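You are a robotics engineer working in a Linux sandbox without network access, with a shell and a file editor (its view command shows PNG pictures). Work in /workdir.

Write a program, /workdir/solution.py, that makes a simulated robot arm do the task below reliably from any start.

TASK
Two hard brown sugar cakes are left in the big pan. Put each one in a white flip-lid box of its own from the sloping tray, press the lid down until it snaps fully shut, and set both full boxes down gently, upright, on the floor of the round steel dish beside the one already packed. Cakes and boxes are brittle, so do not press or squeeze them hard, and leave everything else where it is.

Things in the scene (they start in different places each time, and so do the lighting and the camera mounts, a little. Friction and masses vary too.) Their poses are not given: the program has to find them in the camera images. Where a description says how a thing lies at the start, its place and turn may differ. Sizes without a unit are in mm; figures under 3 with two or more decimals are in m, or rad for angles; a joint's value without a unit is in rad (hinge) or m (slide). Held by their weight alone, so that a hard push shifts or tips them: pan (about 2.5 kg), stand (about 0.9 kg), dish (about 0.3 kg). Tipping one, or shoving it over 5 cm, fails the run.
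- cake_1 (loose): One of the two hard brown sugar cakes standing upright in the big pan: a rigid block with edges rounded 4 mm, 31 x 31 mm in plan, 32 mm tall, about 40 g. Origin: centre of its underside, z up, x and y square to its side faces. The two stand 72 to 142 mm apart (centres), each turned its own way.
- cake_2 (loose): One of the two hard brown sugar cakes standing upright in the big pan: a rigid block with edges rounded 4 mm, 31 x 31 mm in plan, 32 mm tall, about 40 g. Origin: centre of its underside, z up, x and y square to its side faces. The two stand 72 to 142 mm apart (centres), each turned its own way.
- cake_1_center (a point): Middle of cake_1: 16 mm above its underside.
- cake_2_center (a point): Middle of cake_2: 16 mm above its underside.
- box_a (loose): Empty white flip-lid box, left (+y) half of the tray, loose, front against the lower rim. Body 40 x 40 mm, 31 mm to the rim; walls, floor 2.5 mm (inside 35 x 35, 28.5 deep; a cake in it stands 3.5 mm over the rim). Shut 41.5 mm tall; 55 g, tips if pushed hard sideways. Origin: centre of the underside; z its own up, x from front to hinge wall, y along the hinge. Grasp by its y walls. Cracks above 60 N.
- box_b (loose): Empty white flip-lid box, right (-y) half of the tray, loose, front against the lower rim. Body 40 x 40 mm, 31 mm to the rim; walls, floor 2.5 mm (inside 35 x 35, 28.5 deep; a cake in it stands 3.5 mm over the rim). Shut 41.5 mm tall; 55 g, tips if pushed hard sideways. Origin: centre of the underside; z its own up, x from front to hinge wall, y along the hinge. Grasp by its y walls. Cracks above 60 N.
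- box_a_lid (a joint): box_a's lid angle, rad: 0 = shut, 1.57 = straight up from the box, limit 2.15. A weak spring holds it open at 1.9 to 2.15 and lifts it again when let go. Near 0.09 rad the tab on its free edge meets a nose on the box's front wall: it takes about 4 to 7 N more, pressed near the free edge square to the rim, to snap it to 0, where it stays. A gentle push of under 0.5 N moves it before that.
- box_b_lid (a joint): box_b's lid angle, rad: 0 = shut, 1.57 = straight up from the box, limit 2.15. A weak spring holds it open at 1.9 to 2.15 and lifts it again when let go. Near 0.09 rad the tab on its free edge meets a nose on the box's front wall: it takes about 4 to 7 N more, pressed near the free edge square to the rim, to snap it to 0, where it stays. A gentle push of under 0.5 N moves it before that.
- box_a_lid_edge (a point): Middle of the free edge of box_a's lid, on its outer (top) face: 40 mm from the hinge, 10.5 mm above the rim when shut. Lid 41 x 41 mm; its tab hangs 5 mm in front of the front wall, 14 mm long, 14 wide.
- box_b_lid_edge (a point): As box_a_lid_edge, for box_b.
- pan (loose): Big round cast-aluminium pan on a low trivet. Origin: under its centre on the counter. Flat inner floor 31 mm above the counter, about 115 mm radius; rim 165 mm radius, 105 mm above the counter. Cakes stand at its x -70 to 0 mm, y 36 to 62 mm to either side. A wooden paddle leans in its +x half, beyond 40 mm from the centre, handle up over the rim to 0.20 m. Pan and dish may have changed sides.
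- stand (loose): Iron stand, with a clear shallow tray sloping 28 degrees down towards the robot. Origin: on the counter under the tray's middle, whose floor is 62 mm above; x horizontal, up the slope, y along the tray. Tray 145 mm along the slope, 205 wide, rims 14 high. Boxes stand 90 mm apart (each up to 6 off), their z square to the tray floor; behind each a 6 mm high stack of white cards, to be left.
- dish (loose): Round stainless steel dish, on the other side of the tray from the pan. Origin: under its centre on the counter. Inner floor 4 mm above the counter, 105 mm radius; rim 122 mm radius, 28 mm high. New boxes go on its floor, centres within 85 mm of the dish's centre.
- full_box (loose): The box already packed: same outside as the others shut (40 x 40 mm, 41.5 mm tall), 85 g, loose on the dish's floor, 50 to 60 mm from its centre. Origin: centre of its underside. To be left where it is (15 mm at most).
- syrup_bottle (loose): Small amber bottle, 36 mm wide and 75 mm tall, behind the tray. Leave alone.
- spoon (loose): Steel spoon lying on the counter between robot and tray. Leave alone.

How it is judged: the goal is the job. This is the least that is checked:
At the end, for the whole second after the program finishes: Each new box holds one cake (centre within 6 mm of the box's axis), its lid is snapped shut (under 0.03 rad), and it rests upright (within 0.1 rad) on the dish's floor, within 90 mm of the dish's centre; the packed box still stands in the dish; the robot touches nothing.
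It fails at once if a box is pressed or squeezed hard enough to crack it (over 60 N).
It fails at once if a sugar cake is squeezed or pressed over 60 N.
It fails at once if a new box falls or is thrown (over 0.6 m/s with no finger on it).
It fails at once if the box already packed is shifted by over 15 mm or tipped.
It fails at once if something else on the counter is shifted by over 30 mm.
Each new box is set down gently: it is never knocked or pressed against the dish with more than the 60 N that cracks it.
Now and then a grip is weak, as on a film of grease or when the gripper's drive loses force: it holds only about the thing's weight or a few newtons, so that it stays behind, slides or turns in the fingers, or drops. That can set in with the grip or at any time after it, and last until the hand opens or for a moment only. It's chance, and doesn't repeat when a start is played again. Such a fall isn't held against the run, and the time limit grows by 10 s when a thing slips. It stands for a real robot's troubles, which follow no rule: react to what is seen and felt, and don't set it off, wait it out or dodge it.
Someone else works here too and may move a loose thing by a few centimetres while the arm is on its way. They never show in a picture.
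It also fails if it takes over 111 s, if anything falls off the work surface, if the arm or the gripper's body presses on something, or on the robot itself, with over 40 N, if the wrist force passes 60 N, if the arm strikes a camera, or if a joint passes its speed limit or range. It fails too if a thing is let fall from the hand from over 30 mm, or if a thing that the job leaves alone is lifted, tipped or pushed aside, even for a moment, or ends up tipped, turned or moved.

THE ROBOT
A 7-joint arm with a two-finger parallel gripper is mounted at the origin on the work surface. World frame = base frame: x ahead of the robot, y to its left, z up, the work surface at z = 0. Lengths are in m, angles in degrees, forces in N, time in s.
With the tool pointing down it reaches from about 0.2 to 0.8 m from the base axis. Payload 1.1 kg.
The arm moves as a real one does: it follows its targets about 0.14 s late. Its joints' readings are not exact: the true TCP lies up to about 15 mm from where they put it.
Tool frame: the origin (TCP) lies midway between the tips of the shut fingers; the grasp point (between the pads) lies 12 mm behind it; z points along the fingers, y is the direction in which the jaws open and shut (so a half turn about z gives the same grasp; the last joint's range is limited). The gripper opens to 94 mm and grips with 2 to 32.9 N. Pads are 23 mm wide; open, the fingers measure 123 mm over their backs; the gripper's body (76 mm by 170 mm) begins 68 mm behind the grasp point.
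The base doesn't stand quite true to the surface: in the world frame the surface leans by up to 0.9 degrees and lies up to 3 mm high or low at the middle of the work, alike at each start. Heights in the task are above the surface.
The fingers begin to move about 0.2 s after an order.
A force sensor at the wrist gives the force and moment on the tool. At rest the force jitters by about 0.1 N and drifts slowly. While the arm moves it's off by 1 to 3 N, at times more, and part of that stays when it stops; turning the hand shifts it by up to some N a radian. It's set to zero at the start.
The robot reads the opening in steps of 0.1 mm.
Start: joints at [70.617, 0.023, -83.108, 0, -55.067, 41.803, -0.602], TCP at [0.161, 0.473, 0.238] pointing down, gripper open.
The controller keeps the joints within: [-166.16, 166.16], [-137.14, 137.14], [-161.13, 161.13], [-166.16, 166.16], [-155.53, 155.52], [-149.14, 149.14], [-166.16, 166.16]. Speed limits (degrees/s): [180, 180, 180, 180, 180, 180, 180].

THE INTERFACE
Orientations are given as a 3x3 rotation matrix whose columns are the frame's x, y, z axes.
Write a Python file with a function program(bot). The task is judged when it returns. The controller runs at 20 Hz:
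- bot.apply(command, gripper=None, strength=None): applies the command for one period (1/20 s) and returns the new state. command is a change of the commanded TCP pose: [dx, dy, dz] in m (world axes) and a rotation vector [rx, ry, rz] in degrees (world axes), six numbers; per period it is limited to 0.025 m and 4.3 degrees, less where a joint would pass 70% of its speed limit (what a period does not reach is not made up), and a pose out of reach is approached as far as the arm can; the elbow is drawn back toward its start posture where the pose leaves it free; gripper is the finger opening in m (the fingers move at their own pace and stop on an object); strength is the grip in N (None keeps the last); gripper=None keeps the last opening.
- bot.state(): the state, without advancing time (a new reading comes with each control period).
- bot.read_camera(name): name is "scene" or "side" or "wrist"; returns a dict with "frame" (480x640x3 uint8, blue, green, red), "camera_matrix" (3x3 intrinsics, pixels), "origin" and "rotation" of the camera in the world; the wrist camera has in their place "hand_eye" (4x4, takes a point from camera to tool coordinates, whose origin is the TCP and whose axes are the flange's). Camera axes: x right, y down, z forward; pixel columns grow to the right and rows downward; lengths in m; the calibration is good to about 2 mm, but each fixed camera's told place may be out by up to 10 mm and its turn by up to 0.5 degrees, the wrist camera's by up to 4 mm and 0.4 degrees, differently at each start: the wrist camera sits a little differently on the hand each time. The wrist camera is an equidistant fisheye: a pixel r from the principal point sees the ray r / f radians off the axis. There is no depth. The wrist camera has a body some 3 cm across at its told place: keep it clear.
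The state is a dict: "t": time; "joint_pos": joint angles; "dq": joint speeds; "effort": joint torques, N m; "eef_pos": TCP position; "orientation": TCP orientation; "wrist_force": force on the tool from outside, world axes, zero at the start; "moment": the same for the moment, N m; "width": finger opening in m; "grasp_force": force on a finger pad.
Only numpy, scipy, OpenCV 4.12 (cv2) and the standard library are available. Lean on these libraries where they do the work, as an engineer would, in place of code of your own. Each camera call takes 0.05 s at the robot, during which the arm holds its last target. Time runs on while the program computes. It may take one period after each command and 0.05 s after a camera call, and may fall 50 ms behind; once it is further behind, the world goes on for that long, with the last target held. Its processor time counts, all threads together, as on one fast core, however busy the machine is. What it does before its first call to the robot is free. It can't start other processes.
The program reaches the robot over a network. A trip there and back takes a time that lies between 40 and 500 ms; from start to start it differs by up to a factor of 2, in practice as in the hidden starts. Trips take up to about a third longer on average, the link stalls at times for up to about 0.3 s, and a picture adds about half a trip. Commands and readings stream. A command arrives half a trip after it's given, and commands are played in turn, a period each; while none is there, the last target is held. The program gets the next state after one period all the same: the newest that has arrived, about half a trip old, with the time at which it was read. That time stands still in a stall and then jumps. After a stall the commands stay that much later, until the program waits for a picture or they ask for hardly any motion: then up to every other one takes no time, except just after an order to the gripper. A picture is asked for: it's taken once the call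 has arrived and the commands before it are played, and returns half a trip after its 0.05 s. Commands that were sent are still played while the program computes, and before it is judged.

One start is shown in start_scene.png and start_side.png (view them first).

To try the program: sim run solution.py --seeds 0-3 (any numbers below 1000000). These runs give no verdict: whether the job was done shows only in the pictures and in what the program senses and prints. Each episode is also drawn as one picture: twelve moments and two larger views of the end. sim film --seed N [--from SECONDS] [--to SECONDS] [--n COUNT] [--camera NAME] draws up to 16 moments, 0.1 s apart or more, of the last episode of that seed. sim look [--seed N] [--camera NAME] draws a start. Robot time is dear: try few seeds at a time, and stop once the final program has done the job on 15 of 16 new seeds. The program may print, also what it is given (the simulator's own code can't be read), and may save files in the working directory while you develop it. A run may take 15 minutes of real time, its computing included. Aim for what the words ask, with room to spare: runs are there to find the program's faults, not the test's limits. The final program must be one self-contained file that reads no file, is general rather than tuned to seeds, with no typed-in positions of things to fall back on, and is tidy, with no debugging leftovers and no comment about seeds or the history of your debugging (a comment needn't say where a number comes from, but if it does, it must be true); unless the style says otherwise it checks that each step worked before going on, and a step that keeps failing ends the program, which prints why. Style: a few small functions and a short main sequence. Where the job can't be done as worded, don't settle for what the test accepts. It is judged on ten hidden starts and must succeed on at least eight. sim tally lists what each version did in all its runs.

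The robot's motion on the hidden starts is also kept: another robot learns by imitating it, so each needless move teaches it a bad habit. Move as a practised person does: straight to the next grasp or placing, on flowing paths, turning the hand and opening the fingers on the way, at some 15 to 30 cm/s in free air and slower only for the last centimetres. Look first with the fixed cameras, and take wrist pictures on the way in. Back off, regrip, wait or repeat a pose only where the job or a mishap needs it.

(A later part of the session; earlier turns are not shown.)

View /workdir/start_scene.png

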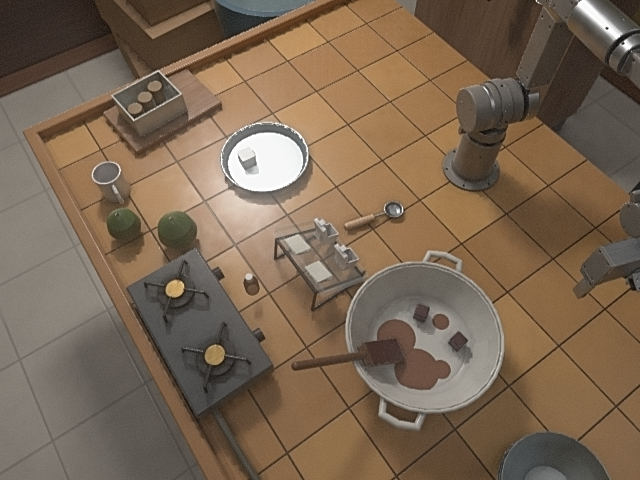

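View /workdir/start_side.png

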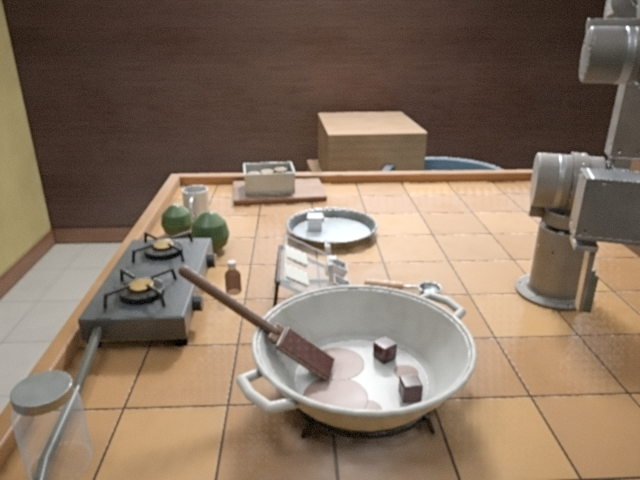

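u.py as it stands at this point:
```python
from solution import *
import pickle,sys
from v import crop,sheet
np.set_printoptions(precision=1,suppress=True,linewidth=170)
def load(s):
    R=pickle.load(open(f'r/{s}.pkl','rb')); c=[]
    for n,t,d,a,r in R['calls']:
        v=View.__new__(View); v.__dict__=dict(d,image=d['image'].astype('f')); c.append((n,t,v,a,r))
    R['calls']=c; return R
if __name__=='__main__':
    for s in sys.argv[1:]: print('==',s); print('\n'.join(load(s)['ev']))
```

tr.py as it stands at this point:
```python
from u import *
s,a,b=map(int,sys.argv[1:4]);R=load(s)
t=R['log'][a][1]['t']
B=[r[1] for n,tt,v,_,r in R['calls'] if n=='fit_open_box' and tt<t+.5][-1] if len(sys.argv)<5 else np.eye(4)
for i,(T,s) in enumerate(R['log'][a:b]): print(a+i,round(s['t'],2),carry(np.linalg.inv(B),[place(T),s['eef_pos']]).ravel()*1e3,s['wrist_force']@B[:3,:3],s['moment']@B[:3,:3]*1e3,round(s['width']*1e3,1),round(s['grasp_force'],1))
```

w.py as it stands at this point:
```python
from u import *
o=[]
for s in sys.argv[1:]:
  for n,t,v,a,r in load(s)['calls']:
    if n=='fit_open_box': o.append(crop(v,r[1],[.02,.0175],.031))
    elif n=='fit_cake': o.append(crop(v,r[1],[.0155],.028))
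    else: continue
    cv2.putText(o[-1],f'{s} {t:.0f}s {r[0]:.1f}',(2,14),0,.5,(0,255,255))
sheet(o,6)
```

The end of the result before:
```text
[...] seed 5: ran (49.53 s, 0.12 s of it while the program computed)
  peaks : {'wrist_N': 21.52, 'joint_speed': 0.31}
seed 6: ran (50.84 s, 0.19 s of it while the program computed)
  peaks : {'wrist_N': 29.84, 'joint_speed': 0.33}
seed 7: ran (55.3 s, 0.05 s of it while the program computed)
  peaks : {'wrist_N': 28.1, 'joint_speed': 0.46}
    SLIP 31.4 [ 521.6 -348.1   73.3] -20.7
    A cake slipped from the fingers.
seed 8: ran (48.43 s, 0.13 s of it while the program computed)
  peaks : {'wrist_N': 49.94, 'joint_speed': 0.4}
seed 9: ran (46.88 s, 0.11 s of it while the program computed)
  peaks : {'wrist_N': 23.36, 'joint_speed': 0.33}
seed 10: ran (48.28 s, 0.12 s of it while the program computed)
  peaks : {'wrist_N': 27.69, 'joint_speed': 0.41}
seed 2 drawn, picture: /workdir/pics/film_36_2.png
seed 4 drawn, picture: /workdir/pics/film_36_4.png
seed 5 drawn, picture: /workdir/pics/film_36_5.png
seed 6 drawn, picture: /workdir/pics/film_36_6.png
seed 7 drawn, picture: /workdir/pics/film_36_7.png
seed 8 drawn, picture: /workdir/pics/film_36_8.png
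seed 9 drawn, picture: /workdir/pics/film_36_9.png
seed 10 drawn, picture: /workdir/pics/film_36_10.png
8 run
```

```bash
cd /workdir; cat > pk.py <<'E'
from u import *
import glob,os
o=[]
for s in sys.argv[1:]:
    R=load(s);L=R['log'];F=np.array([np.linalg.norm(x['wrist_force']) for _,x in L])
    lab,n=ndimage.label(ndimage.binary_closing(F>4.5,np.ones(8)));out=[]
    for k in range(1,n+1):
        i=np.flatnonzero(lab==k);j=i[F[i].argmax()];x=L[j][1];out.append(f"{j}:w{x['width']*1e3:.0f}:{F[j]:.0f}N")
    print(s,' '.join(out),'looks',sum(n=='wrist' for n,_,_ in R['shots']))
    f=max(glob.glob(f'pics/film_*_{s}.png'),key=os.path.getmtime);im=cv2.imread(f)[675:975,80:520].copy();cv2.putText(im,s,(2,20),0,.7,(0,255,255),2);o.append(im)
sheet(o,4,'t2.png')
E
python3 pk.py 2 4 5 6 7 8 9 10; python3 u.py 8 7| cut -c1-140; python3 w.py 4 5 6 7 8 9 10
```

View /workdir/t2.png

View /workdir/t.png

```text
2 298:w20:35N 336:w41:8N 402:w41:8N 698:w20:24N 737:w41:7N 804:w41:7N looks 10
4 290:w20:20N 414:w41:14N 715:w20:28N 837:w41:14N looks 10
5 346:w20:21N 455:w41:9N 748:w20:22N 863:w41:11N looks 11
6 329:w20:31N 452:w41:13N 773:w20:24N 893:w41:13N looks 10
7 330:w20:21N 445:w41:11N 847:w20:28N 968:w41:10N looks 12
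8 313:w20:24N 441:w41:10N 743:w20:20N 844:w49:53N looks 11
9 327:w20:13N 435:w41:11N 724:w20:24N 837:w41:9N looks 10
10 296:w20:28N 420:w41:9N 719:w20:25N 843:w41:8N looks 10
== 8
0.0 find_shut_boxes ((2.388, [ 578. -364.    4.] 82.5), (2.155, [ 424. -346.    4.] 45.0), (2.141, [ 570. -408.    4.] 82.5))
2.7 fit_round [530.9 264.7   9.9]
2.7 find_cakes ((1.109, [472.9 322.7  40.9] 80.0), (0.983, [500.9 216.7  40.9] 30.0), (0.128, [584.9 248.7  40.9] 30.0))
4.6 find_cakes ((1.125, [470.6 321.1  40.9] 70.0), (0.334, [498.9 216.6  40.9] 30.0), (0.022, [562.1 264.4  40.9] 40.0))
4.6 fit_cake (2.829, [469.9 322.4  39.6] 72.4)
6.7 grip[93:106] w=31.1 g=11.9 (None, [470.6 322.6  60.8] -17.6)
9.8 fit_open_box (1.738, [ 463.1 -158.8   46.3] -14.3)
10.9 fit_open_box (1.714, [ 464.4 -158.2   43.1] -14.4)
13.4 feel[209:226] w=31.1 g=11.9 (False, [ 448.2 -154.6   77.2] -14.4)
14.8 find_cakes ((0.769, [ 458.6 -158.8   49.2] -14.4))
18.0 feel[295:310] w=20.1 g=7.4 (True, [ 441.5 -152.    79.8] -14.4)
19.9 grip[333:347] w=40.9 g=12.0 (None, [ 457.2 -156.6   58.2] -14.4)
22.4 fit_round [ 508.1 -404.9    2. ]
22.4 find_shut_boxes ((2.652, [ 560.1 -460.9    6. ] 37.5), (2.414, [ 572.1 -370.9    6. ] 37.5), (2.344, [ 440.1 -416.9    6. ] 67.5))
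24.7 feel[416:437] w=40.9 g=11.9 (True, [ 468.3 -440.8   22.7] -19.9)
28.9 find_cakes ((1.066, [498.9 220.2  40.9] 30.0), (0.029, [583.7 241.4  40.9] 90.0), (0.024, [566.5 199.2  40.9] 30.0))
28.9 fit_cake (2.538, [499.5 218.7  39.6] 27.7)
31.0 grip[543:556] w=31.0 g=11.9 (None, [500.  219.   60.7] 27.7)
33.6 fit_open_box (2.121, [486.1 -67.5  45.1] -14.3)
36.1 feel[633:650] w=31.0 g=11.9 (False, [470.6 -62.3  78.7] -14.2)
37.4 find_cakes ((1.081, [481.7 -62.3  51.2] -14.3))
40.8 feel[719:739] w=20.1 g=6.7 (True, [464.3 -60.6  80.5] -14.2)
42.7 grip[763:776] w=40.9 g=12.0 (None, [478.5 -64.4  59.6] -14.3)
45.2 fit_round [ 508.3 -405.3    2.7]
46.4 feel[841:844] w=48.5 g=15.9 (True, [ 553.1 -375.2   48.8] -17.1)
== 7
0.0 find_shut_boxes ((4.809, [620. 300.   4.] 22.5), (2.152, [626. 344.   4.] -0.0), (1.820, [654. 334.   4.] 67.5))
4.3 fit_round [ 542.5 -306.2    3.8]
4.3 find_cakes ((1.122, [ 502.5 -256.2   34.8] 30.0), (0.920, [ 526.5 -352.2   34.8] 70.0), (0.152, [ 594.5 -322.2   34.8] 30.0))
6.1 find_cakes ((1.188, [ 501.5 -254.5   34.8] 30.0), (0.422, [ 526.3 -353.4   34.8] 70.0), (0.066, [ 598.5 -302.4   34.8] 60.0))
6.1 fit_cake (2.788, [ 503.4 -255.1   34.4] 31.7)
8.2 grip[125:138] w=31.1 g=11.9 (None, [ 503.9 -254.7   55.5] 31.7)
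10.9 fit_open_box (2.648, [503.6  55.9  46.5] -0.3)
13.7 feel[224:241] w=31.1 g=11.9 (False, [486.9  56.5  80. ] -0.3)
15.0 find_cakes ((1.038, [498.1  57.9  52.6] -0.3))
18.4 feel[310:327] w=20.1 g=8.0 (True, [481.   57.3  81.3] -0.3)
20.2 grip[350:363] w=40.9 g=12.0 (None, [496.1  56.8  61.5] -0.3)
22.5 fit_round [579.3 276.    9.3]
22.5 find_shut_boxes ((4.726, [635.3 296.   13.3] 22.5), (2.527, [621.3 338.   13.3] 45.0), (2.423, [529.3 382.   13.3] 67.5))
24.4 feel[425:441] w=40.9 g=12.0 (True, [543.7 316.7  32.4] 15.7)
28.7 find_cakes ((1.073, [ 525.3 -349.7   34.8] -20.0), (0.121, [ 592.5 -323.    34.8] 40.0), (0.003, [ 579.  -284.1   34.8] -10.0))
28.7 fit_cake (2.360, [ 525.  -351.3   33.2] -20.7)
30.8 grip[548:561] w=31.0 g=12.0 (None, [ 525.6 -350.8   54.4] -20.7)
31.3 SLIP [ 521.6 -348.1   73.3] -20.7
32.5 find_cakes ((1.020, [ 522.5 -348.2   34.8] 80.0), (0.145, [ 598.5 -322.2   34.8] 30.0), (0.006, [ 580.5 -284.2   34.8] 80.0))
34.0 find_cakes ((1.055, [ 524.5 -348.6   34.8] 70.0), (0.041, [ 591.4 -325.9   34.8] 50.0), (0.001, [ 554.4 -282.8   34.8] 30.0))
34.0 fit_cake (2.351, [ 523.3 -348.9   33.2] 67.5)
36.2 grip[641:654] w=31.1 g=11.9 (None, [ 523.5 -348.9   54.3] -22.5)
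38.9 fit_open_box (2.702, [504.5 -36.6  45.3] -0.4)
41.4 feel[734:751] w=31.1 g=11.9 (False, [487.3 -38.2  78.2] -0.6)
42.7 find_cakes ((1.130, [499.  -38.6  51.5] -0.4))
46.2 feel[820:841] w=20.1 g=8.5 (True, [482.4 -36.7  80.4] -0.4)
48.3 grip[868:882] w=40.9 g=12.0 (None, [497.1 -37.   60.4] -0.4)
50.6 fit_round [578.2 275.5  10.6]
52.7 feel[944:963] w=40.9 g=12.0 (True, [562.  224.5  32.1] 10.9)
```

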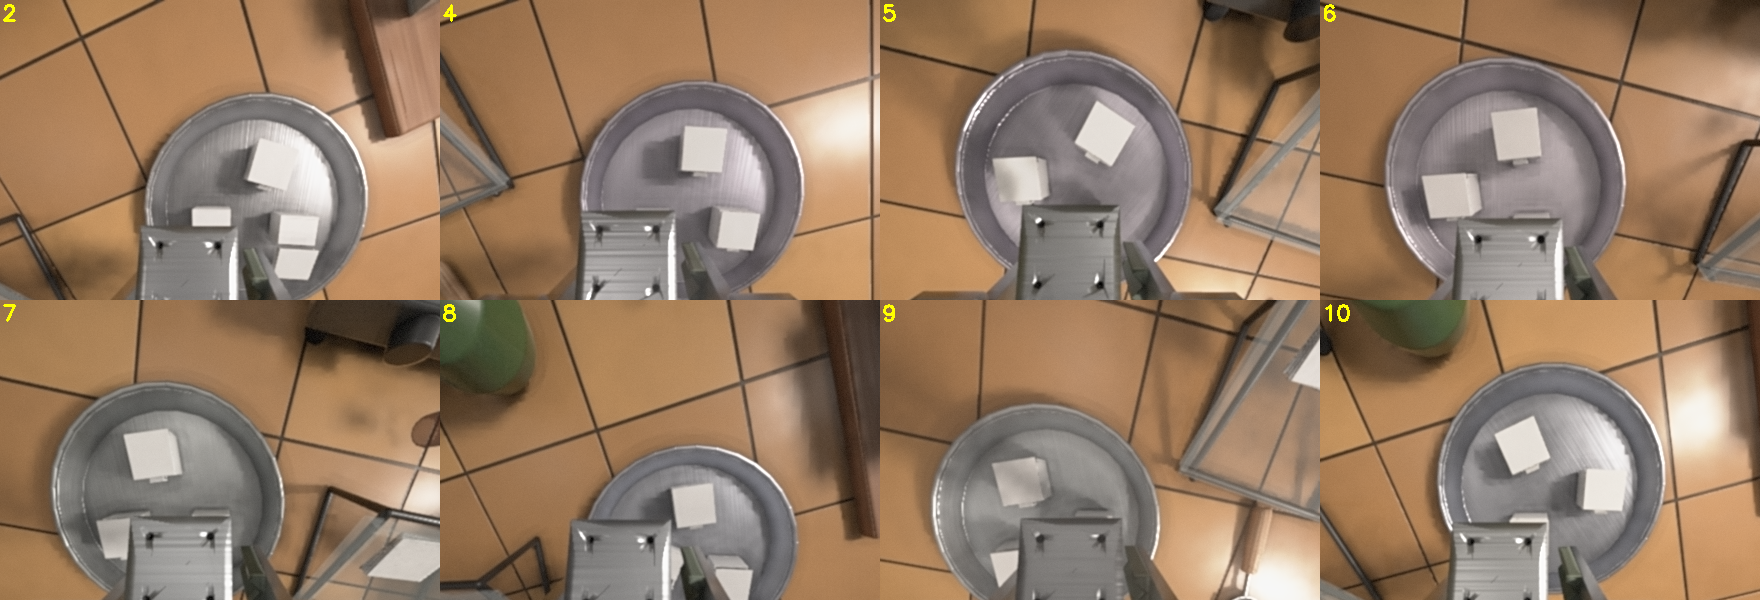

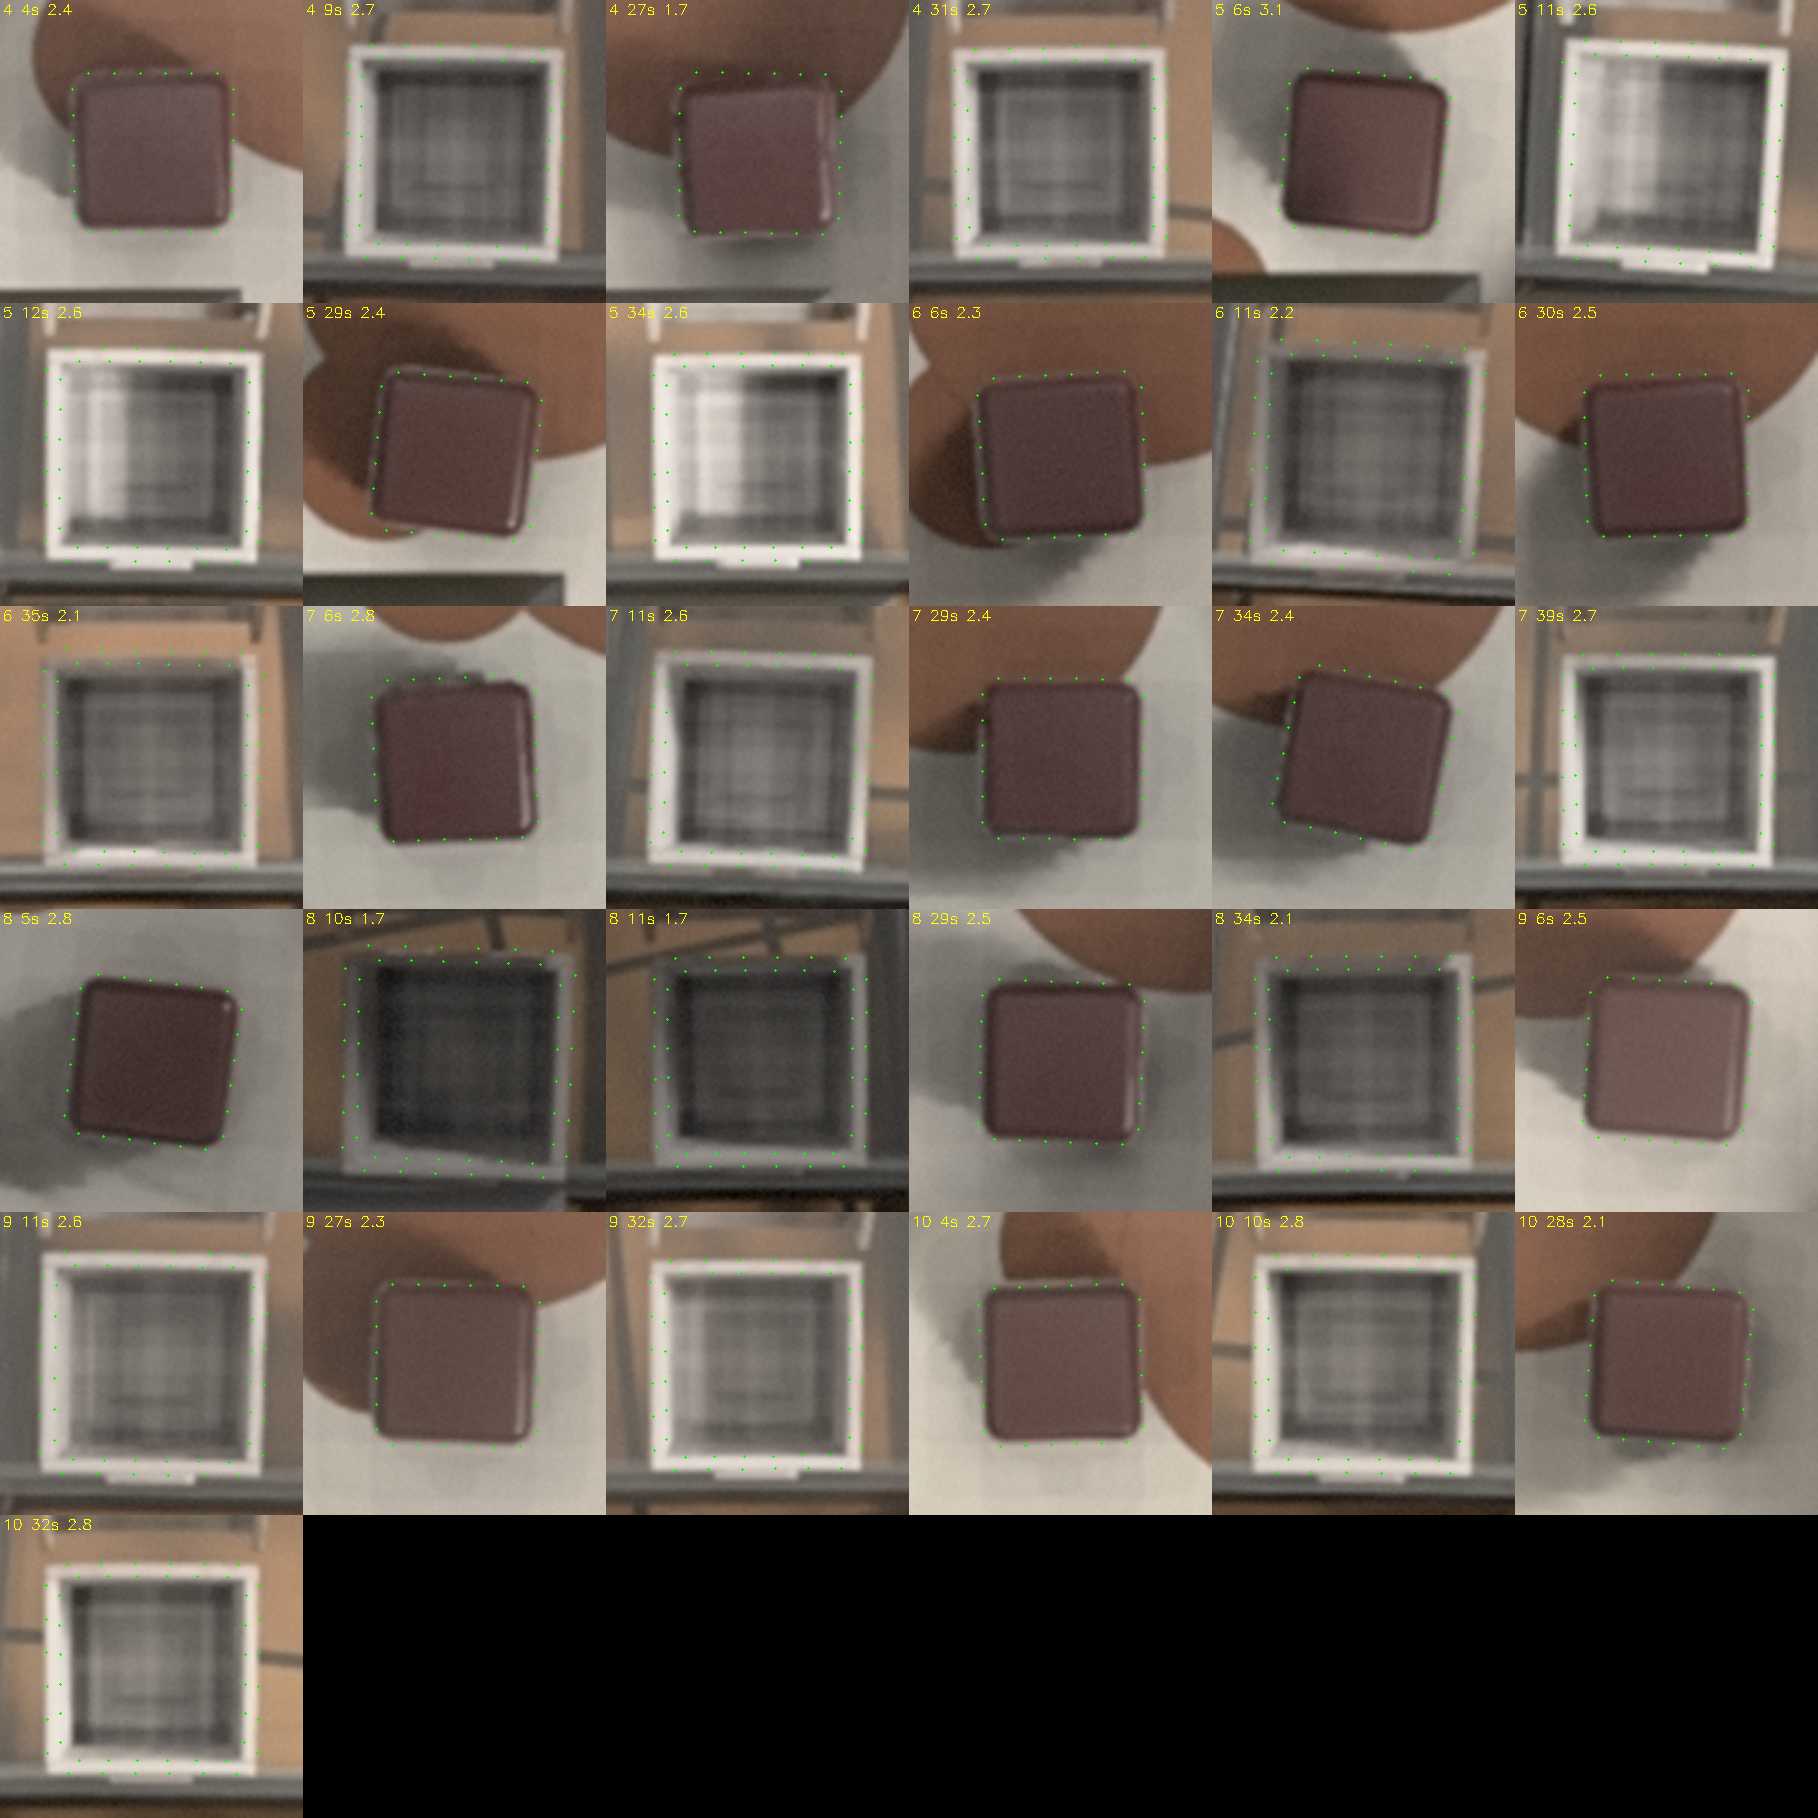

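```bash
cd /workdir; python3 tr.py 2 280 346 | cut -c1-110; cat > wd.py <<'E'
from u import *
o=[]
for s in sys.argv[1:]:
  for n,t,v,a,r in load(s)['calls']:
    if n=='fit_round' and a[1]<.15:
        o.append(v.image.astype('u1')[:380,90:550].copy());cv2.putText(o[-1],f'{s} {t:.0f}s',(2,14),0,.5,(0,255,255))
sheet(o,4)
E
python3 wd.py 2 8 10 9
```

View /workdir/t.png

View /workdir/pics/film_36_2.png

```text
280 15.56 [-6.   0.  43.  -3.3  0.9 48. ] [-0.3 -0.2  0.4] [ -1.5 254.4  -0.4] 19.9 0.1
281 15.61 [-6.   0.  42.5 -5.5  1.1 46.4] [-0.1 -0.5  0.6] [ -8.2 260.8   9.2] 19.9 0.1
282 15.66 [-6.   0.  42.  -6.9  1.2 45.3] [-0.1  0.   0. ] [ -2.9 265.8  -1.2] 19.9 0.1
283 15.71 [-6.   0.  41.5 -7.1  1.2 44.9] [-0.4  0.3  1.3] [ 98.6 390.5   8.1] 19.9 0.6
284 15.76 [-6.   0.  41.  -7.1  1.2 44.6] [-1.6  0.6  2.7] [134.1 595.    8.3] 20.1 1.1
285 15.8 [-6.   0.  40.8 -7.   1.1 44.5] [-2.1  0.9  3.4] [166.8 697.7  13.8] 20.1 1.4
286 15.86 [-6.   0.  40.7 -6.1  0.7 44.4] [-2.1  0.7  4. ] [178.3 731.4  16.8] 20.1 1.7
287 15.91 [-6.   0.  40.5 -5.2  0.2 44.4] [-1.9  1.1  3.6] [180.  690.4   6.6] 20.1 1.6
288 15.96 [-6.   0.  40.4 -4.7 -0.  44.1] [-2.   0.8  4.9] [229.8 780.2  12.4] 20.1 2.3
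289 16.01 [-6.   0.  40.3 -4.8 -0.1 43.6] [-2.6  0.8  5. ] [285.8 800.8  19.5] 20.1 2.3
290 16.06 [-6.   0.  40.1 -4.5 -0.3 43. ] [-1.3  0.9  1.5] [183.5 486.9  15.8] 20.1 0.6
291 16.11 [-6.   0.  39.6 -3.7 -0.9 42.5] [-0.5 -0.2  0.3] [ -7.6 248.8   7.9] 20.1 0.0
292 16.15 [-6.   0.  39.1 -3.5 -1.1 42.2] [-0.4 -0.4  0.2] [  2.7 276.7   8.7] 20.1 0.1
293 16.2 [-6.   0.  38.6 -3.8 -1.  41.9] [ 0.1 -0.   1.9] [ 62.6 219.    2.4] 19.9 0.9
294 16.26 [-6.   0.  38.1 -3.9 -1.  41.7] [0.8 0.5 7.8] [234.7 103.  -12.6] 20.1 3.9
295 16.31 [-6.   0.  37.9 -3.9 -1.1 41.6] [ 0.6  1.1 14.2] [372.4 187.  -17.3] 20.1 6.9
296 16.36 [-6.   0.  45.  -3.9 -1.  41.4] [-0.6  0.3 21.1] [228.8 419.9  -2.8] 20.1 10.5
297 16.41 [-5.2  0.  45.4 -3.9 -1.1 41.3] [-1.1  0.8 28.1] [363.6 508.8  -7.9] 20.1 14.0
298 16.46 [-3.   0.  46.7 -3.9 -1.1 41.3] [-1.9  1.4 34.9] [493.3 606.8   6. ] 20.1 17.4
299 16.51 [-0.8  0.  48.  -3.8 -1.2 41.2] [ 0.1  1.5 29.8] [514.9 287.9  38.5] 20.1 14.8
300 16.56 [ 0.   0.  48.5 -3.7 -1.1 41.3] [-0.3  1.  19. ] [440.1 363.7  32.2] 20.1 9.5
301 16.61 [ 0.   0.  48.5 -3.7 -1.  41.8] [ 0.4 -0.3  2.1] [-12.  164.2  -1.8] 20.1 1.0
302 16.66 [ 0.   0.  48.5 -4.9 -0.4 41.8] [ 0.  -0.4 -0.3] [-17.6 243.2  -0.7] 19.9 0.1
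303 16.71 [ 0.   0.  48.5 -6.4  0.5 42.3] [-1.2 -0.2 -0.2] [ 11.9 318.4   4.3] 20.8 0.0
304 16.75 [ 0.   0.  48.5 -5.8  0.7 43.3] [-0.7 -0.4  0.6] [ 13.3 294.6  10.8] 25.6 0.0
305 16.79 [ 0.   0.  48.5 -4.2  0.4 44.6] [-0.5 -0.6  0.2] [ -2.4 255.5  15.6] 32.6 0.0
306 16.79 [ 0.   0.  48.5 -4.2  0.4 44.6] [-0.5 -0.6  0.2] [ -2.4 255.5  15.6] 32.6 0.0
307 16.79 [ 0.   0.  48.5 -4.2  0.4 44.6] [-0.5 -0.6  0.2] [ -2.4 255.5  15.6] 32.6 0.0
308 16.96 [ 0.   0.  48.5 -1.  -0.3 47.4] [-0.2 -0.2  0.1] [-12.2 271.    8.7] 58.0 0.0
309 17.01 [ 0.   0.  47.7 -0.9 -0.2 47.6] [-0.  -0.2 -0.1] [ -6.8 270.2  12.6] 59.3 0.0
310 17.06 [ 0.   0.  45.3 -0.8 -0.  47.8] [-0. -0. -0.] [ -2.9 269.3   8.5] 59.7 0.0
311 17.11 [ 0.   0.  41.3 -0.7  0.2 47.9] [-0.3  0.  -0.1] [  1.2 268.8  10.3] 60.0 0.0
312 17.15 [ 0.  -0.  36.8 -0.6  0.3 48. ] [-0.5 -0.1  0. ] [  1.1 269.4  15.4] 60.0 0.0
313 17.21 [ 0.   0.  32.2 -0.2  0.4 48.4] [-0.6 -0.   0. ] [ -2.1 263.2   3.2] 60.0 0.0
314 17.26 [ 0.   0.  27.7 -0.   0.5 48.5] [-0.1 -0.1  0. ] [-16.  258.3   3.6] 60.0 0.0
315 17.3 [ 0.   0.  23.2  0.   0.7 48.5] [-0.3 -0.2  0.1] [ -8.1 272.1   3.7] 60.0 0.0
316 17.35 [-0.   0.  19.2  0.2  1.1 48.2] [-0.7  0.6  0.4] [  5.  286.1   5.6] 60.0 0.0
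317 17.41 [-0.   0.  16.8  1.9  0.7 46. ] [-0.2  0.6  0.6] [  7.7 264.7  14.8] 60.0 0.0
318 17.45 [ 0.   0.  16.   3.5  0.1 43.4] [-0.3  0.  -0.6] [ -6.  251.3   6.4] 60.0 0.0
319 17.51 [ 0.   0.  16.   4.6 -0.5 38.8] [-0.3 -0.3 -0.4] [  0.3 258.6   0.8] 60.0 0.0
320 17.56 [ 0.   0.  16.   5.1 -0.9 34.4] [0.4 0.4 0.2] [  7.7 265.4   5.2] 60.0 0.0
321 17.61 [ 0.   0.  16.   5.2 -1.2 29.8] [ 1.3 -0.4  0.7] [ -7.5 247.1  -1.1] 60.0 0.0
322 17.65 [ 0.   0.  16.   4.4 -1.2 26. ] [ 0.1 -0.8  0.5] [  1.5 264.2   7. ] 60.0 0.0
323 17.71 [ 0.   0.  16.   2.5 -0.9 21.5] [-0.4 -1.  -0.8] [ -2.  284.1   8.1] 60.0 0.0
324 17.76 [ 0.   0.  16.   1.2 -0.7 19.1] [-1.  -0.6 -0.9] [  6.7 281.9   4.9] 60.0 0.0
325 17.81 [ 0.   0.  16.   0.5 -0.6 17.8] [-0.2  0.  -0. ] [  6.9 280.3   4.1] 60.0 0.0
326 17.86 [ 0.   0.  16.   0.5 -0.7 17.4] [-0.3 -0.   0.4] [ 14.9 277.    8.2] 60.0 0.0
327 17.91 [ 0.   0.  16.   0.7 -0.6 17.3] [-0.2 -0.4  0.4] [ -0.1 269.5   5.2] 55.6 0.0
328 17.96 [ 0.   0.  16.   0.9 -0.3 17.1] [-0.3 -0.3  0.1] [  5.1 260.7   8.8] 47.4 0.0
329 18.01 [ 0.   0.  16.   0.9 -0.1 17.1] [-0.4 -0.6  1.4] [-58.2 293.2  12. ] 40.9 12.0
330 18.06 [ 0.   0.  16.   0.9 -0.2 17.1] [-0.5 -0.7  2.4] [-68.9 311.5   8.5] 40.9 12.0
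331 18.11 [ 0.   0.  16.   0.9 -0.2 17. ] [-0.5 -0.7  2.9] [-50.6 324.6   4. ] 40.9 12.0
332 18.16 [-0.   0.  17.   1.  -0.2 17. ] [-0.3 -0.8  3.6] [-39.3 318.5  -8.4] 40.9 12.0
333 18.21 [ 0.   0.  19.9  0.9 -0.2 17. ] [-0.6 -1.2  4.5] [-96.3 367.8   2.1] 40.9 12.0
334 18.26 [-0.   0.  24.8  1.  -0.1 17. ] [-1.  -2.   5.9] [-296.8  463.2   -0.2] 40.9 12.0
335 18.31 [ 0.   0.  31.7  0.9 -0.1 17. ] [-1.1 -2.   6.6] [-283.4  465.6   -4.7] 40.9 12.0
336 18.36 [ 0.   0.  40.3  0.9 -0.1 17. ] [-1.1 -2.1  7.2] [-277.4  450.5   -4.3] 40.9 12.0
337 18.41 [ 0.6  0.  49.7  1.  -0.1 17. ] [-1.  -2.   7.2] [-285.   463.4   -3.4] 40.9 12.0
338 18.46 [ 2.5  0.  60.1  0.9 -0.1 17. ] [-1.2 -1.5  3.3] [-240.4  491.7   -2.5] 40.9 12.0
339 18.51 [ 5.4  0.  69.   0.8  0.6 18.1] [-0.   0.4 -2.4] [-28.4 302.4   6.2] 40.9 12.0
340 18.56 [ 8.4  0.  75.8  0.3  2.  21.3] [ 1.5 -0.1 -2.7] [-112.5 -139.5  -18.3] 40.9 12.0
341 18.61 [11.  -0.2 80.7 -0.1  3.5 26.5] [ 2.  -0.7 -2.3] [ -37.8 -265.4  -28.5] 40.9 12.0
342 18.66 [13.3 -1.8 84.7 -1.   4.7 32.9] [ 2.6 -1.  -1.3] [ -56.  -187.1  -10.5] 40.9 12.0
343 18.71 [15.4 -5.3 88.1 -4.   6.6 40.2] [-1.5  0.4 -0.8] [  7.4 468.8   0.5] 40.9 12.0
344 18.76 [ 17.5 -11.3  91.1  -3.9   7.8  48.5] [-1.1  0.9 -1. ] [ 10.8 443.4  13. ] 40.9 12.0
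345 18.81 [ 19.4 -19.6  93.3  -0.8   8.1  57.1] [ 0.   0.2 -0.7] [ -6.8 368.3  17.4] 40.9 12.0
```

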